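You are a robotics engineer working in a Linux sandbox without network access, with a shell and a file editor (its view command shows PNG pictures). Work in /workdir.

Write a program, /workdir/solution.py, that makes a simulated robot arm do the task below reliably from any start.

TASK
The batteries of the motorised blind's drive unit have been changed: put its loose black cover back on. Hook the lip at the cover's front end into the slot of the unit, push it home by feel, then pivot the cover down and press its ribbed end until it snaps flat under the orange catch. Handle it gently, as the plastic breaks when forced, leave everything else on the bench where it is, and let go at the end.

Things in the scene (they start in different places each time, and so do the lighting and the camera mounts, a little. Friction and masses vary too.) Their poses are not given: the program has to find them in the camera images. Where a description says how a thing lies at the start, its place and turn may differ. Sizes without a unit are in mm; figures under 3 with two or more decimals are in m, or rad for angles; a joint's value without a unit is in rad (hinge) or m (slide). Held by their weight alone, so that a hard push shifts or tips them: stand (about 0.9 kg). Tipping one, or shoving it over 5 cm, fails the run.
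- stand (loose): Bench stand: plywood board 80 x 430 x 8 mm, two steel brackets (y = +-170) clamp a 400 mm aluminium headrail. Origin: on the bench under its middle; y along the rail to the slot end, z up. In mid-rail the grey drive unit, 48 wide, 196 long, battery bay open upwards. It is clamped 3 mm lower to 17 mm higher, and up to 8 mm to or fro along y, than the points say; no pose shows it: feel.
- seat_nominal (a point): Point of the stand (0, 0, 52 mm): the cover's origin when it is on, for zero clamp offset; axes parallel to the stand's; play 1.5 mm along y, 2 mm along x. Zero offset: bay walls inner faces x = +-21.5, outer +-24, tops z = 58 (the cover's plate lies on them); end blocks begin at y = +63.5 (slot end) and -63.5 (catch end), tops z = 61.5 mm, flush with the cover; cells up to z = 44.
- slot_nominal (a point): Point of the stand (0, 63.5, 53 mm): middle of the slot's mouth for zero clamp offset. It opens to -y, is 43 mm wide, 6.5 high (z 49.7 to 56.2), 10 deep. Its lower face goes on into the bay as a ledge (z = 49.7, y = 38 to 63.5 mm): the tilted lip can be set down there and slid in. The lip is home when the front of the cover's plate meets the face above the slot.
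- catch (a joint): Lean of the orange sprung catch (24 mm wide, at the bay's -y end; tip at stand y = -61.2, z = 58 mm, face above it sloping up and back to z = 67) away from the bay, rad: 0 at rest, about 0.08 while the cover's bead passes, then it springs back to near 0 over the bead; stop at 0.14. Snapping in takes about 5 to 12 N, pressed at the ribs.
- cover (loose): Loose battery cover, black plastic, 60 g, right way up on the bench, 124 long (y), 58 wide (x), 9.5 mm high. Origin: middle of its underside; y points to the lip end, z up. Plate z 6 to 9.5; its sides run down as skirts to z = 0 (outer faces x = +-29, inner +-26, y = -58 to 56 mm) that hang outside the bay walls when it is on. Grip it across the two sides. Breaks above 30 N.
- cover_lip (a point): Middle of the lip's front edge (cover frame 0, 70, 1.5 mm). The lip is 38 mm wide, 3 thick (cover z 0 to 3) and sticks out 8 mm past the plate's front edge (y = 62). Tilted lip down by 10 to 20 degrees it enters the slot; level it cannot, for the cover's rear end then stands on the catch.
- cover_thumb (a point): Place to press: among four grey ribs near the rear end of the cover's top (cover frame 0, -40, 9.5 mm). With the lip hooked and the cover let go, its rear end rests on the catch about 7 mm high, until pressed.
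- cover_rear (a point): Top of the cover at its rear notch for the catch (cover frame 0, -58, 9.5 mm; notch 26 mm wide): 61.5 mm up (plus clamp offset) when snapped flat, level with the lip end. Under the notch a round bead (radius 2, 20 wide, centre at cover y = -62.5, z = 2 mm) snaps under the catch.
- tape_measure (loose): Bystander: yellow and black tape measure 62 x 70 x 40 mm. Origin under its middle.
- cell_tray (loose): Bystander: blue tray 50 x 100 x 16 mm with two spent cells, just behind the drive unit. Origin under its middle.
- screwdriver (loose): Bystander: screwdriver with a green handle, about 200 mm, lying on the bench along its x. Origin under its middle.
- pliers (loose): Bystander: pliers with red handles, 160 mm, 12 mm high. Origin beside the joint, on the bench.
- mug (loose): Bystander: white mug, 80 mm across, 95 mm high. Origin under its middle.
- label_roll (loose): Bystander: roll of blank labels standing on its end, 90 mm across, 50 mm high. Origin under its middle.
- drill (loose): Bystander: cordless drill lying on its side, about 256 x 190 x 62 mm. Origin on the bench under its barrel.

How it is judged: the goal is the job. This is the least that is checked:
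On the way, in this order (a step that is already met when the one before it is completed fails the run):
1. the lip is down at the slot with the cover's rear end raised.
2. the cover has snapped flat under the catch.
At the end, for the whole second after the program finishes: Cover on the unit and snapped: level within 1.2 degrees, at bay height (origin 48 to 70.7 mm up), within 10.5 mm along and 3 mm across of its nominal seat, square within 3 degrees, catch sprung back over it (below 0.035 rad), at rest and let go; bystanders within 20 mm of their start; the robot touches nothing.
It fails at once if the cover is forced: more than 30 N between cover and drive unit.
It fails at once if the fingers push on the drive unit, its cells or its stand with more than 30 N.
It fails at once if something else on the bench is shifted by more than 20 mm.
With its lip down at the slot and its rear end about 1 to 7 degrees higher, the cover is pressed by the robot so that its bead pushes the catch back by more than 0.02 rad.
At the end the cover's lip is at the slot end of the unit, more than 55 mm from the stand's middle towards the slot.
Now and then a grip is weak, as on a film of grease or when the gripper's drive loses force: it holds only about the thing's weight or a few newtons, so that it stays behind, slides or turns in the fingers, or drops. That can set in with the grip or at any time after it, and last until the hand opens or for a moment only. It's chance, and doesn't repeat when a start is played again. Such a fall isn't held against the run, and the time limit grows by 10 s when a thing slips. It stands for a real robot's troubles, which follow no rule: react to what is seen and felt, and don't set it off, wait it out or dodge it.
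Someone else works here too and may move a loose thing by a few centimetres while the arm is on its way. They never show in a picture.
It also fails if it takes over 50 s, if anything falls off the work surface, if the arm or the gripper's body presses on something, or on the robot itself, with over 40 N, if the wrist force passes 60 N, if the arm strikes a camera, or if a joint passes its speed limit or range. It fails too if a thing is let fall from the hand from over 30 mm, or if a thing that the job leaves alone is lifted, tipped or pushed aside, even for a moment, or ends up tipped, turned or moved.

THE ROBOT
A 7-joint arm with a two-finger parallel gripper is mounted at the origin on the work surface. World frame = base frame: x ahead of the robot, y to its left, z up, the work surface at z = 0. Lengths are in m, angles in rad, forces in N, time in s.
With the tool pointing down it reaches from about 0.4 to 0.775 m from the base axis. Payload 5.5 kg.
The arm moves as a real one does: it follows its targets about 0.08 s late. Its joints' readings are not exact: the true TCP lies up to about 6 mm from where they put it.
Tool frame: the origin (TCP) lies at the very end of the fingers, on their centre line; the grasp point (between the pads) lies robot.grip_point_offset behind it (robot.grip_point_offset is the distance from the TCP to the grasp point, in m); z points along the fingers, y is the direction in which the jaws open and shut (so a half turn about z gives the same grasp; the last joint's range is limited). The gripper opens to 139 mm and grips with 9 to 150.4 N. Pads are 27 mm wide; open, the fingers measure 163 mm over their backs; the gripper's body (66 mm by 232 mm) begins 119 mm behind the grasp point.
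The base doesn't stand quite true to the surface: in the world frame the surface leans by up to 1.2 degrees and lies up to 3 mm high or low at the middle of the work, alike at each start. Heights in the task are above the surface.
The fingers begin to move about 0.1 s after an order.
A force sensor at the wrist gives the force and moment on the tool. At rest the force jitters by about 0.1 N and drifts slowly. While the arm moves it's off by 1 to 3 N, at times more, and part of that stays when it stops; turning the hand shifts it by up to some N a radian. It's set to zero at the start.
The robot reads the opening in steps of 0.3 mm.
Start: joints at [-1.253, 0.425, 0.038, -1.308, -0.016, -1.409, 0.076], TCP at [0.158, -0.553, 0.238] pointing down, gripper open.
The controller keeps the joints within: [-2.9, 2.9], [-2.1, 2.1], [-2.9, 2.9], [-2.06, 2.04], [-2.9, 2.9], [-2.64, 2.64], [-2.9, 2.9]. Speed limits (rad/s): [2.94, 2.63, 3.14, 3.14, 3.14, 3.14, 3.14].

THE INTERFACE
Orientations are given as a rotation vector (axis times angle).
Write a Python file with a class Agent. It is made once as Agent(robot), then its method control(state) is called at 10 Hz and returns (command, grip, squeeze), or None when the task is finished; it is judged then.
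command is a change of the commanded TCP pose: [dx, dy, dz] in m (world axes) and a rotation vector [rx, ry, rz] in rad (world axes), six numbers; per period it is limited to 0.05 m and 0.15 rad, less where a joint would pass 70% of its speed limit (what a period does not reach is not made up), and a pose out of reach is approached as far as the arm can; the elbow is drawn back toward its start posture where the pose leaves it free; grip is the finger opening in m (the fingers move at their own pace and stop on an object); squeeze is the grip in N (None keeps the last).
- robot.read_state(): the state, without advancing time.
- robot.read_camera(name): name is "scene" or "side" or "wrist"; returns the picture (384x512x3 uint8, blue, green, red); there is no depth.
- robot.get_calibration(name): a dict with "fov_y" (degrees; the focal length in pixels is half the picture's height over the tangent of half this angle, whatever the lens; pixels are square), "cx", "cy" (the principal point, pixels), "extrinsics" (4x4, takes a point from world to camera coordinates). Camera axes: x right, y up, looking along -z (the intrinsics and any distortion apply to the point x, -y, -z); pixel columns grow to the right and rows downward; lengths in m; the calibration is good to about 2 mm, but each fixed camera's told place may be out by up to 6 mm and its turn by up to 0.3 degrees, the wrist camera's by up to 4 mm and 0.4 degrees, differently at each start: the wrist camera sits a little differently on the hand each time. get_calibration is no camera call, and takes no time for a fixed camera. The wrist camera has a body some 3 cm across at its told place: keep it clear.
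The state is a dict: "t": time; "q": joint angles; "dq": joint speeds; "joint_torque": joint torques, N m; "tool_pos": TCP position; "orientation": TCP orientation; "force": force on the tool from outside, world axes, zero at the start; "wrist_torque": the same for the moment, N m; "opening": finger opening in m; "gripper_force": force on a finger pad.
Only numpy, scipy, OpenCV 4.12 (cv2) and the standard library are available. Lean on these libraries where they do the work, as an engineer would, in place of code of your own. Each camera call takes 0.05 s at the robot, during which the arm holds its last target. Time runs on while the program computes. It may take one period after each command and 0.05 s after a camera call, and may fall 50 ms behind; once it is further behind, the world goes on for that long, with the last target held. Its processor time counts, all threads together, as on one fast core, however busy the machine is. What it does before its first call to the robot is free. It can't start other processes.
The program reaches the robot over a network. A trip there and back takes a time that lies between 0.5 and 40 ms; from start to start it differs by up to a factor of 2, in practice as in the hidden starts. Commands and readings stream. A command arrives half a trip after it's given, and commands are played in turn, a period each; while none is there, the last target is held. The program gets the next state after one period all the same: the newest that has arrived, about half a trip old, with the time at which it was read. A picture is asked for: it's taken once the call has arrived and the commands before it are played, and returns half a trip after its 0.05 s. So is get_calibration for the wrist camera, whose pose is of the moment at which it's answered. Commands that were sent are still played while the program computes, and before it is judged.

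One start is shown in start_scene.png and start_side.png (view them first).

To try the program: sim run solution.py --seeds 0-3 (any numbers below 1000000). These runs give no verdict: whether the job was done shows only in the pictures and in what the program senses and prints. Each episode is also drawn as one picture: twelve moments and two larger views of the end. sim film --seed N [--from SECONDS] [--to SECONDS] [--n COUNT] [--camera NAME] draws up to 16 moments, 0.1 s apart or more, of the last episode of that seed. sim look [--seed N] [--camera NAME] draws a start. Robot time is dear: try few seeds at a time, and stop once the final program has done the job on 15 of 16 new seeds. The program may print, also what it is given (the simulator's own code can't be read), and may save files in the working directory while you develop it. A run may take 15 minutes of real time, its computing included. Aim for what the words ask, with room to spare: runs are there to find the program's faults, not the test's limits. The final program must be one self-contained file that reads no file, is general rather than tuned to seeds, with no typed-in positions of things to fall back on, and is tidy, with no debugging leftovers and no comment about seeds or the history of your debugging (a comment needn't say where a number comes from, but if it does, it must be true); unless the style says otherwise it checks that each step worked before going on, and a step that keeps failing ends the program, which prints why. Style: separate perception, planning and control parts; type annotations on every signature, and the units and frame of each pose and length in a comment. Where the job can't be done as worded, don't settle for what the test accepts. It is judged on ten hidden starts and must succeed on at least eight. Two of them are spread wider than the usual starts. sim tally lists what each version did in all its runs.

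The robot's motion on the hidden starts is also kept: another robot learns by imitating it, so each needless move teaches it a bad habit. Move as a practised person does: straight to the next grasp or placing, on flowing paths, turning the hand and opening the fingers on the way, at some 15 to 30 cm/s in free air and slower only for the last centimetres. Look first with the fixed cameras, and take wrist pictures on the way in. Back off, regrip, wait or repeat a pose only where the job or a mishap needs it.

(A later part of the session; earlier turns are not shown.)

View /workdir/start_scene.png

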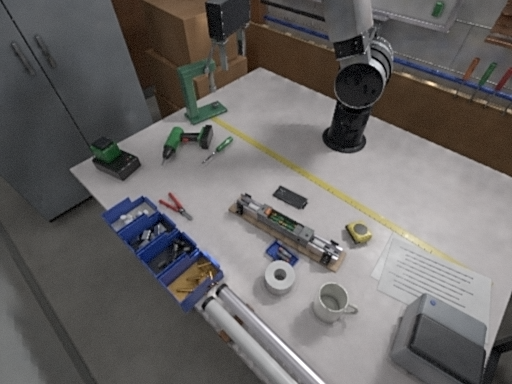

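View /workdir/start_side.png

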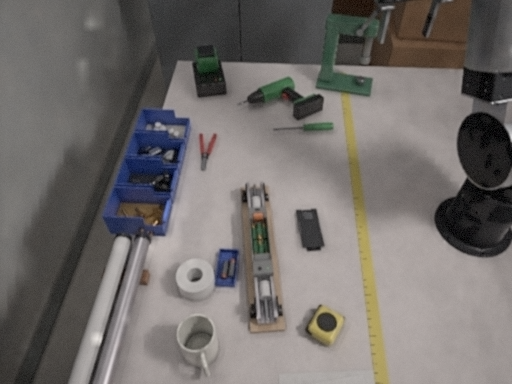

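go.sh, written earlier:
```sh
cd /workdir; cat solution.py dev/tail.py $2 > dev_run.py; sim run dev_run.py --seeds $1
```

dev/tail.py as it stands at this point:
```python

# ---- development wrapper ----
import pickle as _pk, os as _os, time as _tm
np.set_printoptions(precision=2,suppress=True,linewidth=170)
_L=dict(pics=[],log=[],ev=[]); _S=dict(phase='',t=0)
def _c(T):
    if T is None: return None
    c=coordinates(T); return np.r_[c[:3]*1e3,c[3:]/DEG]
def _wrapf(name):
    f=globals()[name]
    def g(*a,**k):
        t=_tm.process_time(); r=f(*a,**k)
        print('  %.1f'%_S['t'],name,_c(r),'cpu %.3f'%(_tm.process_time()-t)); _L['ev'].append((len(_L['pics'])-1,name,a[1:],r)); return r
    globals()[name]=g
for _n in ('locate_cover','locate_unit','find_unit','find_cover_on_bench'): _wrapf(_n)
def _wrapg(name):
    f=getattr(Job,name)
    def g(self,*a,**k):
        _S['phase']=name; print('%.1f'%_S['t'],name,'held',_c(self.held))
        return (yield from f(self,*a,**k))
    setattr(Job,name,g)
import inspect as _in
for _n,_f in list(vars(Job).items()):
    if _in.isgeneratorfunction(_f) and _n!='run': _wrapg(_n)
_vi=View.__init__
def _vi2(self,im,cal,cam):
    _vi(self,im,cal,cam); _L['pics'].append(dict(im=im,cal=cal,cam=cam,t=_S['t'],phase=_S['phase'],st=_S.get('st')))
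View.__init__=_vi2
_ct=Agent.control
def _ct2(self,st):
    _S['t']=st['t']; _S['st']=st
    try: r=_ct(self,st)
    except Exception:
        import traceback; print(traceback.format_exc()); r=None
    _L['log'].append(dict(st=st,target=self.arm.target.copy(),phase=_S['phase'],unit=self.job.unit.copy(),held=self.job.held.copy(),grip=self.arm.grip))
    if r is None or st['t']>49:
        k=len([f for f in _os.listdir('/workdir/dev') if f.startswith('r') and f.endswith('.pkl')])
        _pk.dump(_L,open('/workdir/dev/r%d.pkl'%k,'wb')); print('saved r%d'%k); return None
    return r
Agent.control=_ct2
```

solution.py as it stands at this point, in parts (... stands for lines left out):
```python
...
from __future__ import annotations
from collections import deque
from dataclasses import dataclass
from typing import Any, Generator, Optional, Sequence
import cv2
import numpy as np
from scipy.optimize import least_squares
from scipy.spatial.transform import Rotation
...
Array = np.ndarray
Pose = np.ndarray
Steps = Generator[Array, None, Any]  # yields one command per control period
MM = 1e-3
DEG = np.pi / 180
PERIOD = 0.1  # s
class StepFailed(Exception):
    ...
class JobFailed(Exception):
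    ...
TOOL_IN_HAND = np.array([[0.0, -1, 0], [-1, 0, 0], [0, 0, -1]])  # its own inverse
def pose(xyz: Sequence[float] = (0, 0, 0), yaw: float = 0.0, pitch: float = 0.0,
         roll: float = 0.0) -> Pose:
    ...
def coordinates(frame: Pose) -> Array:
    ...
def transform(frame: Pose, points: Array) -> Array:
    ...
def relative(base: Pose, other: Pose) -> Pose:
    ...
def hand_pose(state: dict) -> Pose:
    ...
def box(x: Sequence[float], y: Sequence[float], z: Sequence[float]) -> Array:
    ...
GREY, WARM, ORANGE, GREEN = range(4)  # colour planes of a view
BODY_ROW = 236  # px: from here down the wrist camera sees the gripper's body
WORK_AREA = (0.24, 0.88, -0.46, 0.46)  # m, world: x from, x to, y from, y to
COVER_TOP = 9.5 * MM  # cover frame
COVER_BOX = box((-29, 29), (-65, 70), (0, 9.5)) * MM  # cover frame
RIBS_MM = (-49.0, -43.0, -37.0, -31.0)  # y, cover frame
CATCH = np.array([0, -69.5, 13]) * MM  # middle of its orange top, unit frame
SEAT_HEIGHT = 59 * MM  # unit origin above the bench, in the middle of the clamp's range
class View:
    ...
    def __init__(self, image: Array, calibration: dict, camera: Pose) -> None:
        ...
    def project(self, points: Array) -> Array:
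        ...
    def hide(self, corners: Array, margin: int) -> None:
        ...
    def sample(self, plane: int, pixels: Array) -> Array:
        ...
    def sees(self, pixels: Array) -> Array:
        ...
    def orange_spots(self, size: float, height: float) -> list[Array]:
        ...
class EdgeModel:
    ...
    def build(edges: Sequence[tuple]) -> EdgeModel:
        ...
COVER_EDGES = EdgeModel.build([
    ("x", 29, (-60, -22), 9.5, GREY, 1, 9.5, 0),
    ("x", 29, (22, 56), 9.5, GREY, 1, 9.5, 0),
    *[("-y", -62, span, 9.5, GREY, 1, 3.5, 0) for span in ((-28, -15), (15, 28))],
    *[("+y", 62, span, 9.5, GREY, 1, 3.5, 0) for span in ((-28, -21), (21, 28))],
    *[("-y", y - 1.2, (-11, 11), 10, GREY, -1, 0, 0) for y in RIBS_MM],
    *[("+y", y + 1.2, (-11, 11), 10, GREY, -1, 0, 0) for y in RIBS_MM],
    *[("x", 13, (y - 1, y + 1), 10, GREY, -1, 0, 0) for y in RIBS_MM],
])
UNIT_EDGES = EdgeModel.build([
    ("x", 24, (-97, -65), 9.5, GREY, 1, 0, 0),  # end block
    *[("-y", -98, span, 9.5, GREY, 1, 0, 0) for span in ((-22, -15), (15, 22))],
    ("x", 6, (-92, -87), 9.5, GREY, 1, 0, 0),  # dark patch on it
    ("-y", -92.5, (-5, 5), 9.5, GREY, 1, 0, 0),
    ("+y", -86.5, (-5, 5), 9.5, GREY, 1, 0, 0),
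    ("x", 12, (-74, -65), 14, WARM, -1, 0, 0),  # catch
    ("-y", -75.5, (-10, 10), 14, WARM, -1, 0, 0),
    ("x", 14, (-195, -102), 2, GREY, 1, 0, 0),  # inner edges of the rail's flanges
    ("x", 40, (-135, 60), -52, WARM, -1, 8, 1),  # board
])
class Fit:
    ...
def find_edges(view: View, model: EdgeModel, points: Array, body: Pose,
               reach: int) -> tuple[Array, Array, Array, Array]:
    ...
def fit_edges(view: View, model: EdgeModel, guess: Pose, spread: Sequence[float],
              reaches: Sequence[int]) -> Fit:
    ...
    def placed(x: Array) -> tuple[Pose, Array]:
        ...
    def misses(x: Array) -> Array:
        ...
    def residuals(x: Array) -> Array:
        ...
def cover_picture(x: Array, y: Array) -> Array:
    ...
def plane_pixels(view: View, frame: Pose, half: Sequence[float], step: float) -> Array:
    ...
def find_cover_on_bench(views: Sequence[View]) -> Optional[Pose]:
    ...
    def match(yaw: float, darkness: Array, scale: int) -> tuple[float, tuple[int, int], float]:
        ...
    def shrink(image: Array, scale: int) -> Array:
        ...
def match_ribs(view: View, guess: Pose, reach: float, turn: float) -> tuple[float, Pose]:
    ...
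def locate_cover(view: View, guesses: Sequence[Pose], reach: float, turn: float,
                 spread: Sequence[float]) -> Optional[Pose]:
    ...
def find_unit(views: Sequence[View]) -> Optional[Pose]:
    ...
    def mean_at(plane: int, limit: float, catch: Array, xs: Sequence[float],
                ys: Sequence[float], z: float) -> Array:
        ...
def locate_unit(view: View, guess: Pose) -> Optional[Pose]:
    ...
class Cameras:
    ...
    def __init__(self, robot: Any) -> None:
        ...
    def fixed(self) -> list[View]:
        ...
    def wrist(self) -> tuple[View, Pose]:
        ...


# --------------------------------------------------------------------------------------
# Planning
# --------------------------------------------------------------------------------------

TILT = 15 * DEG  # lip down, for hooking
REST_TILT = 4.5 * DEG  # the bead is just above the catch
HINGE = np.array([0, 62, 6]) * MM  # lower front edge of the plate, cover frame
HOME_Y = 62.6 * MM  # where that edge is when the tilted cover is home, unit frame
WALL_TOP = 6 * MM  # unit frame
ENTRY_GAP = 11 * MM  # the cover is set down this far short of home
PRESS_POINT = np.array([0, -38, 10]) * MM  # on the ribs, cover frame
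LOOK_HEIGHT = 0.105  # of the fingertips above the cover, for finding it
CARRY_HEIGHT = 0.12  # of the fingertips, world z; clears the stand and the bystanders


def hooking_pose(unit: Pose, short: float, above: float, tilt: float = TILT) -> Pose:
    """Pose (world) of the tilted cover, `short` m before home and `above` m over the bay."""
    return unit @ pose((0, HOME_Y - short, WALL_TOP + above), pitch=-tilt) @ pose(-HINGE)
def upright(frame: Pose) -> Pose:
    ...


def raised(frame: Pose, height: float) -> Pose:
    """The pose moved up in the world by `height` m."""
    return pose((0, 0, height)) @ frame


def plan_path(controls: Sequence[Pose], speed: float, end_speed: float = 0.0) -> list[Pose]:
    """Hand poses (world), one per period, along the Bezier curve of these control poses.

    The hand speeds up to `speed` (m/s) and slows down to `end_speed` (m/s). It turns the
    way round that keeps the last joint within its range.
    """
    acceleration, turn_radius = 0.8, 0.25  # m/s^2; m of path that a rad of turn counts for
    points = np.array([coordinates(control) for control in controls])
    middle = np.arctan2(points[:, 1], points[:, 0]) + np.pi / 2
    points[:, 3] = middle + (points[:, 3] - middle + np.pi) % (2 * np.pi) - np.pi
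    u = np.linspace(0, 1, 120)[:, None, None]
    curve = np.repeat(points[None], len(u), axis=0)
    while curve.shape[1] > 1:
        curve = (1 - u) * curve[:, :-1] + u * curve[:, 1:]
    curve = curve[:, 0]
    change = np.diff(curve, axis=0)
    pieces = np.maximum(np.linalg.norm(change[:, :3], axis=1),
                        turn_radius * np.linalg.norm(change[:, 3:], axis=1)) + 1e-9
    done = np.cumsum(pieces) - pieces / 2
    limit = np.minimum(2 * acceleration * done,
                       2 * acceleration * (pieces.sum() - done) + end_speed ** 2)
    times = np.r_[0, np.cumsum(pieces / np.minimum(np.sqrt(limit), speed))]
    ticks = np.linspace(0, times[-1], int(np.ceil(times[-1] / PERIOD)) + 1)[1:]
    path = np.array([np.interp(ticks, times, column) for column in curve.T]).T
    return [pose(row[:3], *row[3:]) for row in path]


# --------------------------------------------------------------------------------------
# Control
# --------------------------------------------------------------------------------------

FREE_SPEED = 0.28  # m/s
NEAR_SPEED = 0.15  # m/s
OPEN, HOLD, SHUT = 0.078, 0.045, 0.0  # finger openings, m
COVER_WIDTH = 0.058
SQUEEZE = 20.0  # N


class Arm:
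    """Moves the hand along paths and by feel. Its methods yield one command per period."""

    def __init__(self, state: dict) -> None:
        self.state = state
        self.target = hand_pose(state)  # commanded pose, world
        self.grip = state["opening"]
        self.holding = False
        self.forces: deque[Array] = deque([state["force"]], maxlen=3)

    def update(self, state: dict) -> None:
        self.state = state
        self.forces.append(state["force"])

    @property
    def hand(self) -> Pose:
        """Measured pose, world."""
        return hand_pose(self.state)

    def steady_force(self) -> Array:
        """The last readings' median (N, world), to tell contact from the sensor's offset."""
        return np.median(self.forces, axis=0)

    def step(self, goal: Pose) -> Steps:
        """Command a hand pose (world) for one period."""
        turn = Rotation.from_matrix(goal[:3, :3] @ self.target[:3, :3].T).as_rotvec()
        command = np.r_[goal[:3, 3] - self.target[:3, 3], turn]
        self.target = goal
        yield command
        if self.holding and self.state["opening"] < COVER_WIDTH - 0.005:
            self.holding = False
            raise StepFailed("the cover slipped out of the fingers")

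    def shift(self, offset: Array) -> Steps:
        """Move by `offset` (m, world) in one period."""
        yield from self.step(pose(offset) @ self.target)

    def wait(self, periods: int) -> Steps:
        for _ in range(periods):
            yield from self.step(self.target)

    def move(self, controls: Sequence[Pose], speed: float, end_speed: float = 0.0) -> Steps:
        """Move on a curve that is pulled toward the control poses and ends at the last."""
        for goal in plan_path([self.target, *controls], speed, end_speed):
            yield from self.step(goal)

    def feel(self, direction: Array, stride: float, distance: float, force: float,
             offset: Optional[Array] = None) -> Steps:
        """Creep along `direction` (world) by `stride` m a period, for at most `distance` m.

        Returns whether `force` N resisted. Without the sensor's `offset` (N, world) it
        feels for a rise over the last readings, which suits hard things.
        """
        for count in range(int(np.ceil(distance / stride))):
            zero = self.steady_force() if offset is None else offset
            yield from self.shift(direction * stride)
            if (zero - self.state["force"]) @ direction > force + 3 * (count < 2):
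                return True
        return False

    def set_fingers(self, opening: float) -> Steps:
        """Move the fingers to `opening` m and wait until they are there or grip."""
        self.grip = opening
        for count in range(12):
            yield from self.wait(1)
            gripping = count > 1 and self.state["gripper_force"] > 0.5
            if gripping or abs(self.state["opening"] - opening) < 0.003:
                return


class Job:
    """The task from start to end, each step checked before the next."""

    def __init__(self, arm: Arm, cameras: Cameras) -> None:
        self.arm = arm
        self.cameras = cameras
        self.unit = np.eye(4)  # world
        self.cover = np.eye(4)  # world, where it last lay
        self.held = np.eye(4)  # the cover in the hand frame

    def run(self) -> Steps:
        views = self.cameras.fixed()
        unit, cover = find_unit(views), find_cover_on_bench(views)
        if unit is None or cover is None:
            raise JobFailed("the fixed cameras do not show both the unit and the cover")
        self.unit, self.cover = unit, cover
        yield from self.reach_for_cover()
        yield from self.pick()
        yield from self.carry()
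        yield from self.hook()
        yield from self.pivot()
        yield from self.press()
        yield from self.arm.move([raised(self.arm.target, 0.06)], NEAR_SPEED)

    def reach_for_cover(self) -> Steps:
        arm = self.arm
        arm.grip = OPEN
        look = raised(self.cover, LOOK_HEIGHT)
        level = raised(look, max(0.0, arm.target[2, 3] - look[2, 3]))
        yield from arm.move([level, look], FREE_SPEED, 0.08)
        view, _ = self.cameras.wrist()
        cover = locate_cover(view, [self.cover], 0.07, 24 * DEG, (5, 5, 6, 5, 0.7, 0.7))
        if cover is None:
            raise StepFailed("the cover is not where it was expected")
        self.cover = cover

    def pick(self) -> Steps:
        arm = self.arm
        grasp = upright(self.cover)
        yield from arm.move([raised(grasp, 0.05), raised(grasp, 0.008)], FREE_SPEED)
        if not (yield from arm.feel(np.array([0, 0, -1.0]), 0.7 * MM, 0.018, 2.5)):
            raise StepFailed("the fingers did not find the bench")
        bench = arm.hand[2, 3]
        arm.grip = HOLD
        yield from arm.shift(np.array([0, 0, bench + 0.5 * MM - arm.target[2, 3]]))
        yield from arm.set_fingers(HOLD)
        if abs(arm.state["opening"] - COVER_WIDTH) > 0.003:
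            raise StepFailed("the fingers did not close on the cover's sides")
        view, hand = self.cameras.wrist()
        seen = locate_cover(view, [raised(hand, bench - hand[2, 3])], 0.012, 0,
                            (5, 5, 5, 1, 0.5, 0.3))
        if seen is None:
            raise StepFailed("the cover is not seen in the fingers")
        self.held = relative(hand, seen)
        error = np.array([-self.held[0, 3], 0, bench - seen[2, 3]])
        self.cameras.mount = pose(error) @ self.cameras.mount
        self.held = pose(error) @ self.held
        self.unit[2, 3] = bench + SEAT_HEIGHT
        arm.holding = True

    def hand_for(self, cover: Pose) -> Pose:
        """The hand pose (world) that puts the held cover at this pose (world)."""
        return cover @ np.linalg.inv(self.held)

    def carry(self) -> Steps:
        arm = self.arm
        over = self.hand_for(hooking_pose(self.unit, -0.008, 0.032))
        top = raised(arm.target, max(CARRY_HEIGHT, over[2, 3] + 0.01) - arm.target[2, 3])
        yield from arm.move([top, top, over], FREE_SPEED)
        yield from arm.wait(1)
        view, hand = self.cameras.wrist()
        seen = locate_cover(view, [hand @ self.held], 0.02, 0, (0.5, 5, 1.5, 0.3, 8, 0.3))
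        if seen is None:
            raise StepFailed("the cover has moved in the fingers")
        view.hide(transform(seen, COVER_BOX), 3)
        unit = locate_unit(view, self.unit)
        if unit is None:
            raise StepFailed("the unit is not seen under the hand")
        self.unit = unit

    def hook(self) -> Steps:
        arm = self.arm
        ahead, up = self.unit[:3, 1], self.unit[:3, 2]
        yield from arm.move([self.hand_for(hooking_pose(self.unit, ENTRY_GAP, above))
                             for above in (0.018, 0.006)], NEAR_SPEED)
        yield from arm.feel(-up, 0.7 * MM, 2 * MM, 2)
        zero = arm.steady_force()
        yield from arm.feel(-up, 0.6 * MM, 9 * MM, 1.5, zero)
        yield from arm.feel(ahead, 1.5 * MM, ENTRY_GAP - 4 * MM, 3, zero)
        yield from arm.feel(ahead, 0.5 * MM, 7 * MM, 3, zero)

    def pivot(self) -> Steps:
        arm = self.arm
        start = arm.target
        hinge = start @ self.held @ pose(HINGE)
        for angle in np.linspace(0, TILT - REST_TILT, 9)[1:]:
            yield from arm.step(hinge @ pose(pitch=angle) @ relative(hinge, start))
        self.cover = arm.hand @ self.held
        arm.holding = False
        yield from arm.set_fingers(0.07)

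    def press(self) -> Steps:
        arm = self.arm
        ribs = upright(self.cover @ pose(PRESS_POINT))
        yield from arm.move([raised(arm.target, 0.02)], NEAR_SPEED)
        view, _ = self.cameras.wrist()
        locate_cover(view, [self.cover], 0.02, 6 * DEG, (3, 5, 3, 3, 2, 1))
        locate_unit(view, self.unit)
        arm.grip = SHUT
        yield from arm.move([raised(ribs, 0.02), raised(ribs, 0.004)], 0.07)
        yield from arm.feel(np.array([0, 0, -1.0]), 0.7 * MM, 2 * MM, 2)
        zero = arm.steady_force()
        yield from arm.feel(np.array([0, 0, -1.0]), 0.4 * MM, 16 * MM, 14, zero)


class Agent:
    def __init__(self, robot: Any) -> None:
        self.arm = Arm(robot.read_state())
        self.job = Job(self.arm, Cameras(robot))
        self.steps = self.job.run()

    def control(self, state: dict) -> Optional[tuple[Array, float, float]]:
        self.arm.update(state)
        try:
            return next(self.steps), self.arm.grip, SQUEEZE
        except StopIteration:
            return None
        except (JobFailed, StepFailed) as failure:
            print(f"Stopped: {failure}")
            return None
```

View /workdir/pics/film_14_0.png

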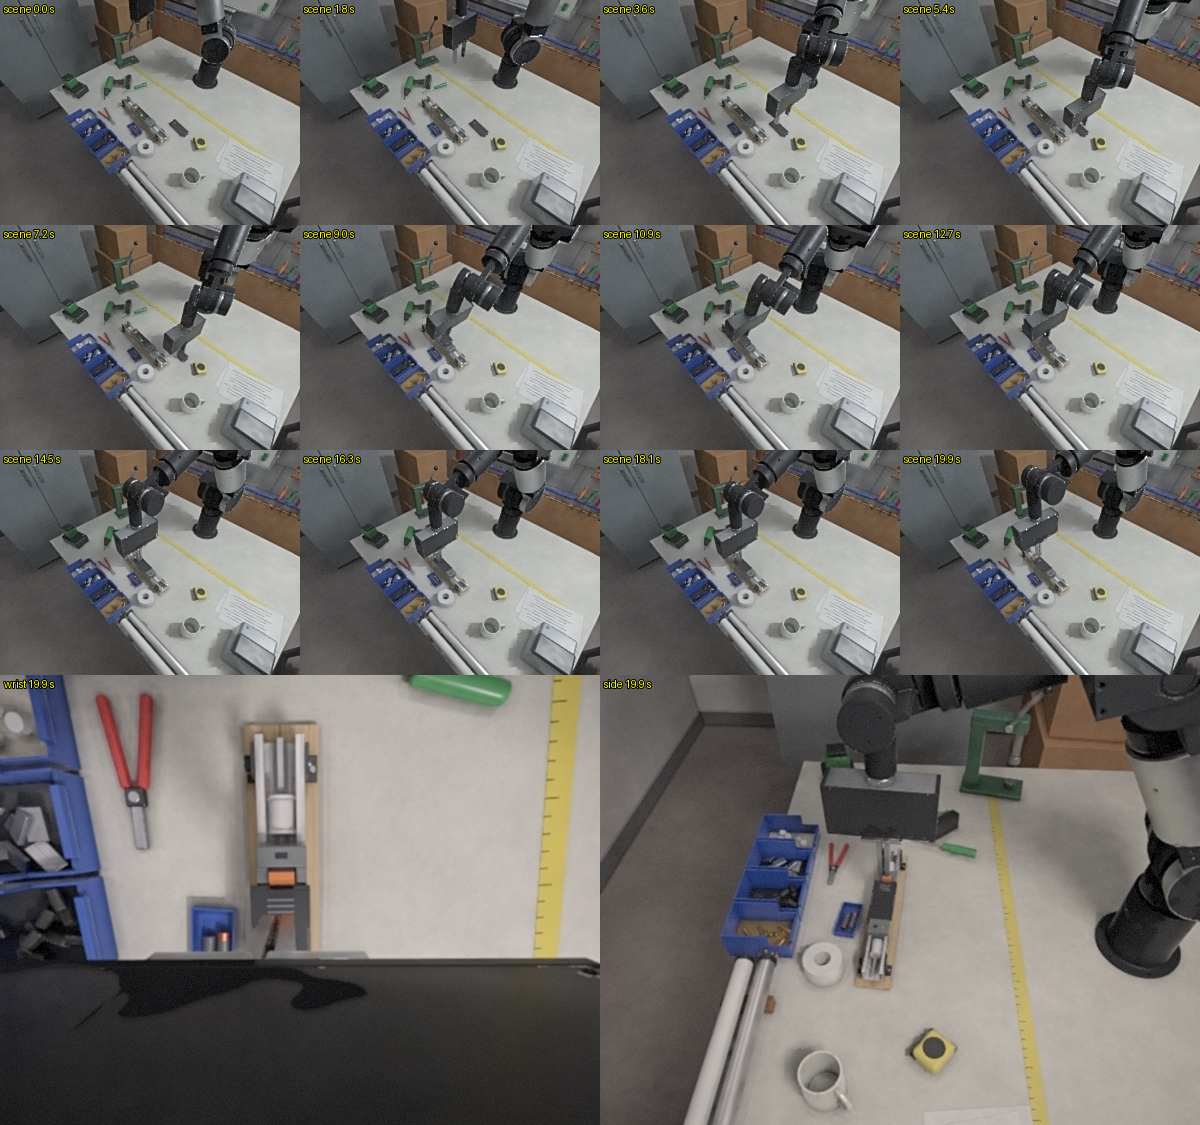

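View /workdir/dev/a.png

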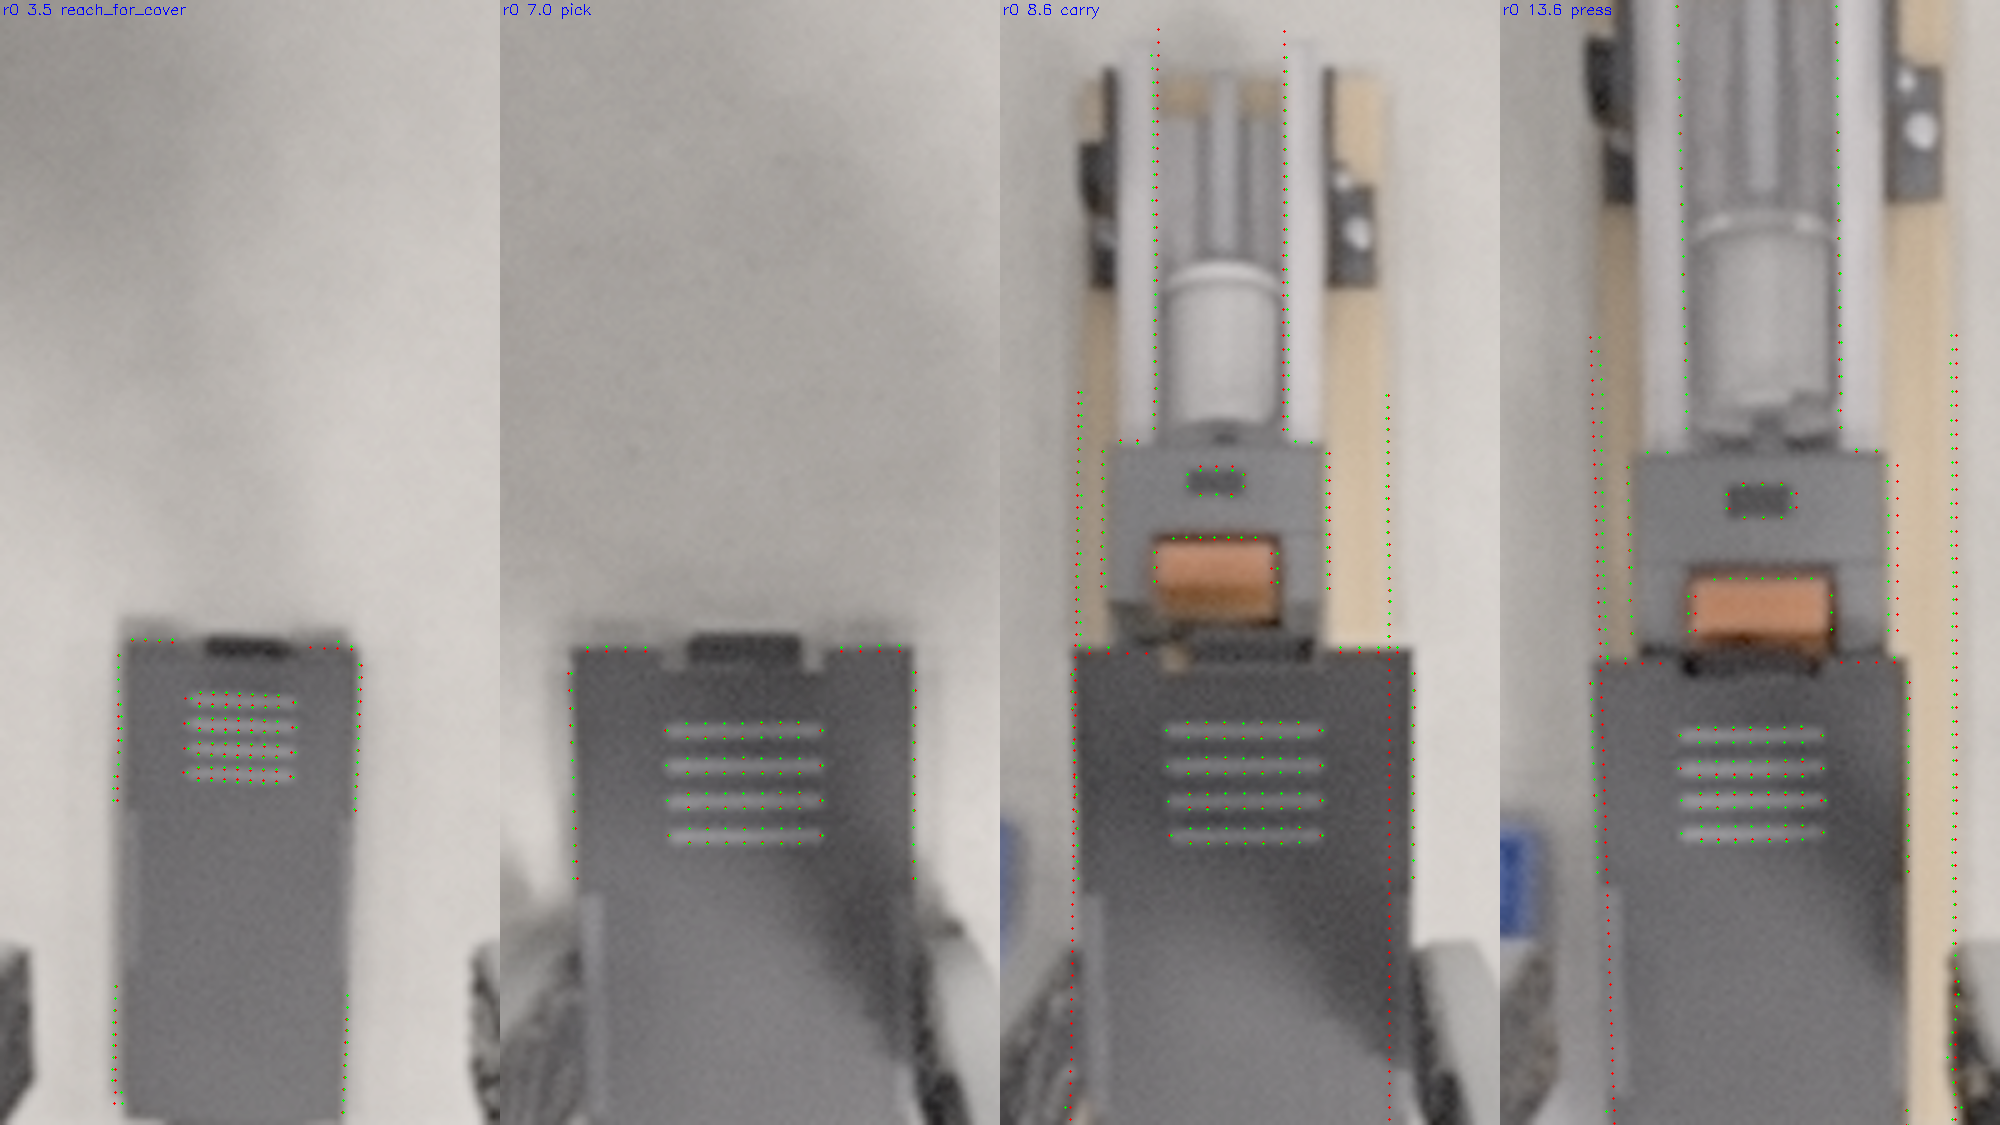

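```bash
cd /workdir; python3 - <<'E'
s=open('solution.py').read()
s=s.replace('''    limit = np.minimum(2 * acceleration * done,
                       2 * acceleration * (pieces.sum() - done) + end_speed ** 2)
    times = np.r_[0, np.cumsum(pieces / np.minimum(np.sqrt(limit), speed))]
''','''    left = pieces.sum() - done
    limit = np.min([np.sqrt(2 * acceleration * done), end_speed + 7 * left,
                    np.sqrt(2 * acceleration * left + end_speed ** 2)], axis=0)
    times = np.r_[0, np.cumsum(pieces / np.minimum(limit, speed))]
''').replace("speed: float, end_speed: float = 0.0) -> list[Pose]","speed: float, end_speed: float) -> list[Pose]")
s=s.replace("REST_TILT = 4.5 * DEG","REST_TILT = 5 * DEG").replace("LOOK_HEIGHT = 0.105","LOOK_HEIGHT = 0.125")
a=s.index('FREE_SPEED = 0.28')
s=s[:a]+'''FREE_SPEED = 0.28  # m/s
NEAR_SPEED = 0.15  # m/s
CREEP_SPEED = 0.008  # m/s
OPEN, AJAR, HOLD, SHUT = 0.075, 0.068, 0.045, 0.0  # finger openings, m
COVER_WIDTH = 0.058  # m
SQUEEZE = 20.0  # N
BUMP = 10.0  # N: a force that no free move meets
UP = np.array([0, 0, 1.0])  # world
ATTEMPTS = 5


class Arm:
    """Moves the hand along paths and by feel. Its methods yield one command per period."""

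    def __init__(self, state: dict) -> None:
        self.state = state
        self.target = hand_pose(state)  # commanded pose, world
        self.grip = state["opening"]  # commanded opening, m
        self.holding = False
        self.forces: deque[Array] = deque([state["force"]], maxlen=3)

    def update(self, state: dict) -> None:
        self.state = state
        self.forces.append(state["force"])

    @property
    def hand(self) -> Pose:
        """Measured pose, world."""
        return hand_pose(self.state)

    def steady_force(self) -> Array:
        """The last readings' median (N, world), to tell contact from the sensor's offset."""
        return np.median(self.forces, axis=0)

    def step(self, goal: Pose) -> Steps:
        """Command a hand pose (world) for one period."""
        turn = Rotation.from_matrix(goal[:3, :3] @ self.target[:3, :3].T).as_rotvec()
        command = np.r_[goal[:3, 3] - self.target[:3, 3], turn]
        self.target = goal
        yield command
        if self.holding and abs(self.state["opening"] - COVER_WIDTH) > 0.006:
            self.holding = False
            raise StepFailed("the cover slipped out of the fingers")

    def shift(self, offset: Array) -> Steps:
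        """Move by `offset` (m, world) in one period."""
        yield from self.step(pose(offset) @ self.target)

    def wait(self) -> Steps:
        yield from self.step(self.target)

    def move(self, controls: Sequence[Pose], speed: float, end_speed: float = 0.03,
             shut_above: float = np.inf) -> Steps:
        """Move on a curve that is pulled toward the control poses and ends at the last.

        The fingers shut once the TCP is higher than `shut_above` (m, world z).
        """
        start = np.linalg.norm(self.state["force"])
        for goal in plan_path([self.target, *controls], speed, end_speed):
            yield from self.step(goal)
            if self.state["tool_pos"][2] > shut_above:
                self.grip = SHUT
            if np.linalg.norm(self.state["force"]) > start + BUMP:
                yield from self.step(raised(self.hand, 2 * MM))
                raise StepFailed("the hand ran into something")

    def feel_down(self, stride: float, distance: float, force: float) -> Steps:
        """Creep down by `stride` m a period, at most `distance` m, until `force` N resists.

        Returns whether it did, and the force reading (N, world) from before the touch.
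        """
        for count in range(int(np.ceil(distance / stride))):
            zero = self.steady_force()
            yield from self.shift(-stride * UP)
            if (self.state["force"] - zero) @ UP > force + (count < 2):
                return True, zero
        return False, self.steady_force()

    def set_fingers(self, opening: float) -> Steps:
        """Move the fingers to `opening` m and wait until they are there or have stopped."""
        self.grip = opening
        for count in range(12):
            before = self.state["opening"]
            yield from self.wait()
            stopped = count > 1 and abs(self.state["opening"] - before) < 0.001
            if stopped or abs(self.state["opening"] - opening) < 0.003:
                return


class Job:
    """The task from start to end, each step checked before the next."""

    def __init__(self, arm: Arm, cameras: Cameras) -> None:
        self.arm = arm
        self.cameras = cameras
        self.unit = np.eye(4)  # world
        self.cover = np.eye(4)  # world, where it last lay
        self.held = np.eye(4)  # the cover in the hand frame
        self.bench: Optional[Pose] = None  # world: the hand when it first touched the bench

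    def run(self) -> Steps:
        views = self.cameras.fixed()
        unit, cover = find_unit(views), find_cover_on_bench(views)
        if unit is None or cover is None:
            raise JobFailed("the fixed cameras do not show both the unit and the cover")
        self.unit, self.cover = unit, cover
        for attempt in range(ATTEMPTS):
            try:
                if not self.arm.holding:
                    yield from self.reach_for_cover(lost=attempt > 0)
                    yield from self.pick()
                yield from self.carry()
                ledge_felt = yield from self.hook()
                yield from self.pivot()
                yield from self.let_go()
                yield from self.press(ledge_felt)
                return
            except StepFailed as failure:
                print(f"Attempt {attempt + 1}: {failure}")
        raise JobFailed(f"the cover is not on after {ATTEMPTS} attempts")

    def hand_for(self, cover: Pose) -> Pose:
        """The hand pose (world) that puts the held cover at this pose (world)."""
        return cover @ np.linalg.inv(self.held)

    def bench_height(self) -> float:
        """World z (m) of the bench, as felt if it has been."""
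        return 0.0 if self.bench is None else self.bench[2, 3]

    def look_from(self, place: Pose) -> Steps:
        """Go to look down on a place (world) with open fingers; returns the wrist view."""
        arm = self.arm
        arm.grip = OPEN
        look = raised(upright(place), LOOK_HEIGHT)
        height = max(arm.target[2, 3], look[2, 3])
        corner = look if arm.target[2, 3] > look[2, 3] else arm.target
        yield from arm.move([raised(corner, height - corner[2, 3]), look], FREE_SPEED, 0.08)
        return self.cameras.wrist()[0]

    def reach_for_cover(self, lost: bool) -> Steps:
        """Bring the open hand over the cover and find its exact pose."""
        if lost:
            yield from self.arm.set_fingers(OPEN)
            view = yield from self.look_from(self.cover)
            levels = np.linspace(self.bench_height(), self.unit[2, 3] + 0.012, 3)
            guesses = [raised(upright(self.cover), z - self.cover[2, 3]) for z in levels]
            cover = locate_cover(view, guesses, 0.1, 90 * DEG, (5, 5, 15, 5, 8, 8))
            if cover is not None and np.linalg.norm(cover[:2, 3] - self.cover[:2, 3]) < 0.03:
                self.cover = cover
                return
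            if cover is None:
                cover = find_cover_on_bench(self.cameras.fixed())
            if cover is None:
                raise StepFailed("no camera shows the cover")
            self.cover = cover
        view = yield from self.look_from(self.cover)
        lean = 8 if self.cover[2, 3] > self.bench_height() + 0.015 else 0.7
        cover = locate_cover(view, [self.cover], 0.07, 30 * DEG, (5, 5, 6, 5, lean, lean))
        if cover is None:
            raise StepFailed("the cover is not seen right way up under the hand")
        self.cover = cover

    def pick(self) -> Steps:
        """Grip the cover across its sides and measure how it sits in the fingers."""
        arm = self.arm
        on_bench = self.cover[2, 3] < self.bench_height() + 0.022
        grasp = upright(self.cover) if on_bench else self.cover
        clearance = 6 * MM if on_bench else 12 * MM
        yield from arm.move([raised(grasp, 0.06), raised(grasp, clearance)], FREE_SPEED, CREEP_SPEED)
        touched, _ = yield from arm.feel_down(0.55 * MM, 0.022 if on_bench else 0.015, 2.0)
        if on_bench and not touched:
            raise StepFailed("the fingers did not find the bench")
        low = arm.hand
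        arm.grip = HOLD
        if touched:
            yield from arm.shift((low[2, 3] + 0.3 * MM - arm.target[2, 3]) * UP)
        if on_bench and self.bench is None:
            self.follow_unit()
        yield from arm.set_fingers(HOLD)
        if abs(arm.state["opening"] - COVER_WIDTH) > 0.003:
            raise StepFailed("the fingers did not close on the cover's sides")
        view, hand = self.cameras.wrist()
        guess = raised(hand, low[2, 3] - hand[2, 3] if on_bench else 3 * MM)
        seen = locate_cover(view, [guess], 0.015, 0, (5, 5, 5, 1, 0.5 if on_bench else 4, 0.3))
        if seen is None:
            raise StepFailed("the cover is not seen in the fingers")
        self.held = relative(hand, seen)
        if on_bench and self.bench is None:
            # The cover is centred in the jaws and on the bench: the rest is the camera's error.
            error = pose((-self.held[0, 3], 0, low[2, 3] - seen[2, 3]))
            self.cameras.mount, self.held = error @ self.cameras.mount, error @ self.held
            self.bench = low
            self.unit = raised(self.unit, low[2, 3])
        arm.holding = True

    def follow_unit(self) -> None:
        """Check with the fixed cameras whether the stand has been moved."""
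        unit = find_unit(self.cameras.fixed())
        if unit is not None and np.linalg.norm(unit[:2, 3] - self.unit[:2, 3]) > 0.012:
            self.unit = raised(unit, self.bench_height())

    def carry(self) -> Steps:
        """Bring the tilted cover over the bay, and find cover and unit in one picture."""
        arm = self.arm
        ahead, above = 0.008, 0.032
        for _ in range(3):
            over = self.hand_for(hooking_pose(self.unit, -ahead, above))
            controls = [over]
            if arm.target[2, 3] < over[2, 3] - 0.015:
                top = raised(arm.target, over[2, 3] + 0.01 - arm.target[2, 3])
                controls = [top, top, over]
            try:
                yield from arm.move(controls, FREE_SPEED)
                yield from arm.wait()
            finally:
                self.cover = arm.hand @ self.held
            view, hand = self.cameras.wrist()
            yield from self.check_grip(view, hand)
            view.hide(transform(hand @ self.held, COVER_BOX), 3)
            unit = locate_unit(view, self.unit)
            if unit is None:
                ahead, above = 0.06, 0.06
                continue
            self.unit = unit
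            if abs(relative(unit, hand)[0, 3]) < 0.018 and ahead < 0.05:
                return
            ahead, above = 0.008, 0.032
        self.follow_unit()
        raise StepFailed("the unit is not seen under the hand")

    def check_grip(self, view: View, hand: Pose) -> Steps:
        """Allow for a cover that has slid or turned in the fingers, or put it down."""
        seen = locate_cover(view, [hand @ self.held], 0.006, 0, (0.5, 5, 1.5, 0.3, 8, 0.3))
        if seen is not None:
            change = coordinates(relative(hand @ self.held, seen))
            if abs(change[1]) < 0.7 * MM and abs(change[4]) < 3 * DEG:
                return
        guesses = [hand @ self.held @ pose(pitch=pitch * DEG) for pitch in (-24, -12, 0, 12, 24)]
        seen = locate_cover(view, guesses, 0.03, 0, (1, 5, 2, 1, 10, 1))
        if seen is not None and abs(coordinates(relative(hand, seen))[4]) < 20 * DEG:
            self.held = relative(hand, seen)
            return
        yield from self.put_down()
        raise StepFailed("the cover turned in the fingers")

    def put_down(self) -> Steps:
        """Lay the cover back where it was picked up."""
        arm = self.arm
        self.cover = self.bench
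        top = raised(self.bench, arm.target[2, 3] + 0.03 - self.bench[2, 3])
        yield from arm.move([raised(arm.target, 0.04), top, top, raised(self.bench, 0.07)], FREE_SPEED)
        yield from arm.feel_down(3 * MM, 0.063, 6.0)
        arm.holding = False

    def hook(self) -> Steps:
        """Set the lip down on the ledge and slide it home. Returns whether the ledge was felt."""
        arm = self.arm
        ahead = self.unit[:3, 1]
        yield from arm.move([self.hand_for(hooking_pose(self.unit, ENTRY_GAP, above))
                             for above in (0.02, 0.005)], NEAR_SPEED, CREEP_SPEED)
        self.cover = arm.hand @ self.held
        ledge_felt, zero = yield from arm.feel_down(0.9 * MM, 12 * MM, 1.2)
        home_felt = False
        while not home_felt and self.short_of_home() > -4 * MM:
            stride = 1.6 * MM if self.short_of_home() > 4.5 * MM else 0.6 * MM
            load = (arm.state["force"] - zero) @ UP
            yield from arm.shift(stride * ahead + ledge_felt * ease(load, 1.5) * UP)
            force = arm.state["force"] - zero
            home_felt = -force @ ahead > 1.3 + 0.5 * max(force @ UP, 0)
        if self.short_of_home() > 4 * MM:
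            yield from arm.shift(-2 * MM * ahead)
            raise StepFailed("the lip caught before it was home")
        if ledge_felt:
            hinge = transform(relative(self.unit, arm.hand @ self.held), HINGE)
            self.unit = raised(self.unit, hinge[2] - WALL_TOP)
        return ledge_felt

    def short_of_home(self) -> float:
        """How far (m) the held cover still has to slide along the unit."""
        return HOME_Y - transform(relative(self.unit, self.arm.hand @ self.held), HINGE)[1]

    def pivot(self) -> Steps:
        """Turn the cover about its front edge until its rear end is at the catch."""
        arm = self.arm
        start = pose(-0.5 * MM * self.unit[:3, 1]) @ arm.target
        hinge = start @ self.held @ pose(HINGE)
        angle = -coordinates(relative(self.unit, hinge))[4] - REST_TILT
        for share in (1 - np.cos(np.linspace(0, np.pi, 10)[1:])) / 2:
            yield from arm.step(hinge @ pose(pitch=share * angle) @ relative(hinge, start))
        self.cover = arm.hand @ self.held

    def let_go(self) -> Steps:
        """Open the fingers and check that the cover lies hooked and square on the unit."""
        self.arm.holding = False
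        yield from self.arm.set_fingers(AJAR)
        view, _ = self.cameras.wrist()
        cover = locate_cover(view, [self.cover], 0.02, 6 * DEG, (3, 5, 2, 3, 2, 1))
        if cover is None:
            raise StepFailed("the cover is not seen on the unit")
        self.cover = cover
        view.hide(transform(cover, COVER_BOX), 3)
        unit = fit_edges(view, UNIT_EDGES, self.unit, (2, 3, 1, 1, 0.3, 0.3), (4, 2)).pose
        x, y, _, yaw, _, _ = coordinates(relative(unit, cover))
        if abs(x) > 3.2 * MM or abs(y) > 3.5 * MM or abs(yaw) > 3 * DEG:
            raise StepFailed("the cover does not lie hooked on the unit")

    def press(self, ledge_felt: bool) -> Steps:
        """Press the ribs with shut fingers until the cover is down, then withdraw."""
        arm = self.arm
        seat = upright(self.unit @ pose(PRESS_POINT))
        ribs = raised(seat, 7 * MM)
        yield from arm.move([raised(arm.target, 0.03), raised(ribs, 0.022),
                             raised(ribs, 2 * MM if ledge_felt else 8 * MM)],
                            NEAR_SPEED, CREEP_SPEED, shut_above=ribs[2, 3] - 2 * MM)
        yield from arm.shift(-0.6 * MM * UP)
        zero, touch, load = arm.steady_force(), -np.inf, 0.0
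        while True:
            height = arm.hand[2, 3] - seat[2, 3]
            touch = max(touch, height) if load > 0.8 else touch
            down = (ledge_felt and abs(height) < 2 * MM) or touch - height > 5.5 * MM
            if load > (7 if down else 14) or height < -10 * MM:
                break
            yield from arm.shift(-(0.35 if down or load > 4 else 0.6) * MM * UP)
            load = (arm.state["force"] - zero) @ UP
        yield from arm.move([raised(arm.target, 0.05)], NEAR_SPEED)
        if not (down and load > 7):
            raise StepFailed("the cover did not snap down")


def ease(load: float, wanted: float) -> float:
    """The step (m) along a contact force that brings it from `load` toward `wanted` N."""
    return float(np.clip(0.12 * (load - wanted), -0.3, 0.5)) * MM


class Agent:
    def __init__(self, robot: Any) -> None:
        self.arm = Arm(robot.read_state())
        self.job = Job(self.arm, Cameras(robot))
        self.steps = self.job.run()

    def control(self, state: dict) -> Optional[tuple[Array, float, float]]:
        self.arm.update(state)
        try:
            return next(self.steps), self.arm.grip, SQUEEZE
        except StopIteration:
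            return None
        except JobFailed as failure:
            print(f"Stopped: {failure}")
            return None
'''
open('solution.py','w').write(s)
t=open('dev/tail.py').read()
t=t.replace("print('%.1f'%_S['t'],name,'held',_c(self.held))","print('%.1f'%_S['t'],name,*({'carry':('held',_c(self.held),'bench',self.bench_height()*1e3,'mount',self.cameras.mount[:3,3]*1e3),'pivot':('unit',_c(self.unit),'short %.1f'%(self.short_of_home()*1e3)),'press':('rel',_c(relative(self.unit,self.cover)))}.get(name,())))")
open('dev/tail.py','w').write(t)
E
sh dev/go.sh 1-5
```

```text
seed 1: ran (26.67 s, 0.16 s of it while the program computed)
  peaks (forces smoothed over 0.04 s; joint_speed as a share of its limit): {'wrist_N': 19.81, 'joint_speed': 0.29}
  printed:
      0.0 find_unit [621.09  66.98  59.    12.     0.     0.  ] cpu 0.016
      0.0 find_cover_on_bench [479. -90.   0. -16.   0.   0.] cpu 0.158
    0.0 reach_for_cover
    0.0 look_from
      2.7 locate_cover [490.34 -90.62   2.74 -17.37  -0.05   0.02] cpu 0.015
    2.7 pick
      5.0 find_unit [621.09  66.98  59.    12.     0.     0.  ] cpu 0.016
      5.5 locate_cover [493.82 -92.43   2.76 -17.62   0.01  -0.03] cpu 0.008
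    5.5 carry held [ 0.   -0.28 -1.2  -0.24  0.08  0.03] bench 3.347084923433077 mount [-20.64 -71.37 241.69]
    7.1 check_grip
      7.1 locate_cover [619.    75.93 111.47  11.99 -14.28  -0.  ] cpu 0.004
      7.1 locate_unit [622.96  55.68  66.88  10.43   0.09  -1.66] cpu 0.020
    7.1 hook
    Attempt 1: the lip caught before it was home
    9.6 carry held [ 0.   -0.28 -1.2  -0.24  0.08  0.03] bench 3.347084923433077 mount [-20.64 -71.37 241.69]
    10.3 check_grip
      10.3 locate_cover [619.28  65.4  115.36  10.22 -14.52  -1.56] cpu 0.008
      10.3 locate_unit [622.47  55.99  67.56  10.53   0.25  -2.26] cpu 0.012
    10.3 hook
    Attempt 2: the lip caught before it was home
    12.7 carry held [ 0.   -0.28 -1.2  -0.24  0.08  0.03] bench 3.347084923433077 mount [-20.64 -71.37 241.69]
    13.4 check_grip
      13.4 locate_cover [618.33  64.72 116.17  10.09 -14.59  -2.19] cpu 0.008
      13.4 locate_unit None cpu 0.000
    14.3 check_grip
      14.3 locate_cover [607.7  115.96 143.07  10.15 -14.36  -2.14] cpu 0.004
      14.3 locate_unit [623.17  59.31  65.02  10.09   0.09  -2.17] cpu 0.012
    15.1 check_grip
      15.1 locate_cover [619.74  66.49 113.32   9.5  -14.59  -2.14] cpu 0.004
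      15.1 locate_unit [621.63  58.3   68.42  10.62   0.58  -2.56] cpu 0.012
    15.1 hook
    Attempt 3: the lip caught before it was home
    17.4 carry held [ 0.   -0.28 -1.2  -0.24  0.08  0.03] bench 3.347084923433077 mount [-20.64 -71.37 241.69]
    18.1 check_grip
      18.1 locate_cover [617.29  66.7  117.25  10.07 -14.34  -2.5 ] cpu 0.008
      18.1 locate_unit [621.19  58.82  69.31  10.69   0.88  -2.92] cpu 0.012
    18.1 hook
    Attempt 4: the lip caught before it was home
    20.6 carry held [ 0.   -0.28 -1.2  -0.24  0.08  0.03] bench 3.347084923433077 mount [-20.64 -71.37 241.69]
    21.3 check_grip
      21.3 locate_cover [616.66  66.87 118.05  10.02 -14.25  -2.88] cpu 0.006
      21.3 locate_unit None cpu 0.004
    22.1 check_grip
      22.1 locate_cover [605.68 117.27 145.59  10.11 -14.62  -2.84] cpu 0.008
      22.1 locate_unit [621.99  62.45  67.5   10.13   0.79  -2.73] cpu 0.008
    22.9 check_grip
      22.9 locate_cover [618.1   69.08 116.     9.42 -14.06  -2.69] cpu 0.008
      22.9 locate_unit [620.52  60.93  70.54  10.72   0.96  -2.97] cpu 0.012
    22.9 hook
    Attempt 5: the lip caught before it was home
    Stopped: the cover is not on after 5 attempts
    saved r4
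seed 2: ran (15.5 s, 0.32 s of it while the program computed)
  peaks (forces smoothed over 0.04 s; joint_speed as a share of its limit): {'wrist_N': 29.11, 'joint_speed': 0.31}; upsets: ['cover was moved 19 mm at 2.8 s']
  printed:
      0.0 find_unit [650.79 -19.52  59.   -10.     0.     0.  ] cpu 0.115
      0.0 find_cover_on_bench [494.  36.   0. -20.   0.   0.] cpu 0.159
    0.0 reach_for_cover
    0.0 look_from
      3.2 locate_cover [508.89  24.91  -1.49 -20.41  -0.1   -0.29] cpu 0.012
    3.2 pick
      4.7 find_unit [652.83 -20.83  59.    -8.     0.     0.  ] cpu 0.099
      5.2 locate_cover [508.43  24.04   2.26 -20.28  -0.05   0.01] cpu 0.008
    5.2 carry held [ 0.   -0.58 -0.99  0.15  0.01  0.03] bench 3.997207879970691 mount [-16.86 -71.36 242.86]
    6.6 check_grip
      6.6 locate_cover [652.02  -9.76 111.01  -9.97 -13.83   0.09] cpu 0.007
      6.6 locate_unit [647.72 -36.96  65.58 -10.06  -0.67  -0.88] cpu 0.013
    6.6 hook
    9.5 pivot unit [647.72 -36.96  62.17 -10.06  -0.67  -0.88] short 0.9
    10.4 let_go
      10.6 locate_cover [647.84 -36.97  66.5  -10.2   -4.48  -0.42] cpu 0.008
    10.6 press rel [ 0.18 -0.04  4.33 -0.08 -3.81  0.46]
    saved r1
seed 3: ran (19.4 s, 0.17 s of it while the program computed)
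  peaks (forces smoothed over 0.04 s; joint_speed as a share of its limit): {'wrist_N': 24.26, 'joint_speed': 0.31}; upsets: ['cover was moved 25 mm at 1.7 s']
  printed:
      0.0 find_unit [535.39  64.15  59.     3.     0.     0.  ] cpu 0.034
      0.0 find_cover_on_bench [ 419. -105.    0.  -16.    0.    0.] cpu 0.155
    0.0 reach_for_cover
    0.0 look_from
      2.6 locate_cover [410.27 -85.36  17.45 -16.44  -0.16   0.05] cpu 0.015
    2.6 pick
      7.7 find_unit [535.39  64.15  59.     3.     0.     0.  ] cpu 0.048
      8.1 locate_cover [407.3  -83.95   9.82 -16.05  -0.3    0.04] cpu 0.008
    8.1 carry held [ 0.    1.08 -0.52  0.38 -0.2  -0.01] bench 3.217719398090577 mount [-14.18 -71.37 234.56]
    9.7 check_grip
      9.7 locate_cover [538.23  73.7  109.12   2.9   -8.94  -0.03] cpu 0.008
      9.7 locate_cover [538.18  73.77 109.29   2.88  -8.61   0.32] cpu 0.008
      9.7 locate_unit [538.62  54.42  65.05   2.     0.47  -1.21] cpu 0.012
    9.7 hook
    12.6 pivot unit [538.62  54.42  62.29   2.     0.47  -1.21] short 0.2
    13.5 let_go
      13.7 locate_cover [538.69  53.62  60.46   2.24  -0.39   0.  ] cpu 0.012
    13.7 press rel [ 0.01 -0.82 -1.81  0.26 -0.85  1.22]
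    saved r3
seed 4: ran (17.48 s, 0.15 s of it while the program computed)
  peaks (forces smoothed over 0.04 s; joint_speed as a share of its limit): {'wrist_N': 31.46, 'joint_speed': 0.26}
  printed:
      0.0 find_unit [642.23 -22.98  59.   -10.     0.     0.  ] cpu 0.016
      0.0 find_cover_on_bench [551.  60.   0.  -4.   0.   0.] cpu 0.156
    0.0 reach_for_cover
    0.0 look_from
      3.3 locate_cover [557.37  55.6   -2.62  -4.83  -0.2   -0.06] cpu 0.012
    3.3 pick
      4.7 find_unit None cpu 0.015
      5.1 locate_cover [557.98  54.81   0.77  -4.56  -0.09  -0.02] cpu 0.008
    5.1 carry held [ 0.   -0.26 -1.08  0.29 -0.02  0.01] bench 4.404398097526022 mount [-17.72 -71.35 244.78]
    6.3 check_grip
      6.3 locate_cover [643.65 -13.48 111.53  -9.92 -14.09   0.07] cpu 0.008
      6.3 locate_unit [646.82 -32.97  69.88 -10.03   0.09  -1.16] cpu 0.016
    6.3 hook
    9.4 pivot unit [646.82 -32.97  69.88 -10.03   0.09  -1.16] short 2.2
    10.3 let_go
      10.5 locate_cover [646.99 -33.85  65.85  -9.95  -3.3   -0.75] cpu 0.008
    10.5 press rel [ 0.23 -0.84 -4.04  0.14 -3.39  0.41]
    saved r2
seed 5: ran (15.21 s, 0.19 s of it while the program computed)
  peaks (forces smoothed over 0.04 s; joint_speed as a share of its limit): {'wrist_N': 30.34, 'joint_speed': 0.35}
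  printed:
      0.0 find_unit [586.73  89.22  59.    -4.     0.     0.  ] cpu 0.069
      0.0 find_cover_on_bench [461.   0.   0.   8.   0.   0.] cpu 0.169
    0.0 reach_for_cover
    0.0 look_from
      2.9 locate_cover [464.97  -4.75  -2.08   5.63  -0.21   0.11] cpu 0.012
    2.9 pick
      4.4 find_unit [586.73  89.22  59.    -4.     0.     0.  ] cpu 0.047
      4.8 locate_cover [464.57  -5.21   2.35   5.47  -0.04  -0.01] cpu 0.008
    4.8 carry held [ 0.    0.19 -1.05 -0.13  0.05  0.03] bench 3.8255368191383603 mount [-16.69 -71.34 242.61]
    6.3 check_grip
      6.3 locate_cover [587.26  99.19 109.97  -3.67 -12.49   0.16] cpu 0.008
      6.3 locate_unit [593.32  80.99  73.81  -5.18  -0.41  -0.96] cpu 0.027
    6.3 hook
    9.0 pivot unit [593.32  80.99  73.9   -5.18  -0.41  -0.96] short -0.5
    9.9 let_go
      10.1 locate_cover [593.65  82.1   77.45  -5.    -3.93  -0.58] cpu 0.008
    10.1 press rel [ 0.29  1.11  3.55  0.24 -3.52  0.38]
    saved r5
seed 1 drawn, picture: /workdir/pics/film_19_1.png
seed 2 drawn, picture: /workdir/pics/film_19_2.png
seed 3 drawn, picture: /workdir/pics/film_19_3.png
seed 4 drawn, picture: /workdir/pics/film_19_4.png
seed 5 drawn, picture: /workdir/pics/film_19_5.png
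5 run
```

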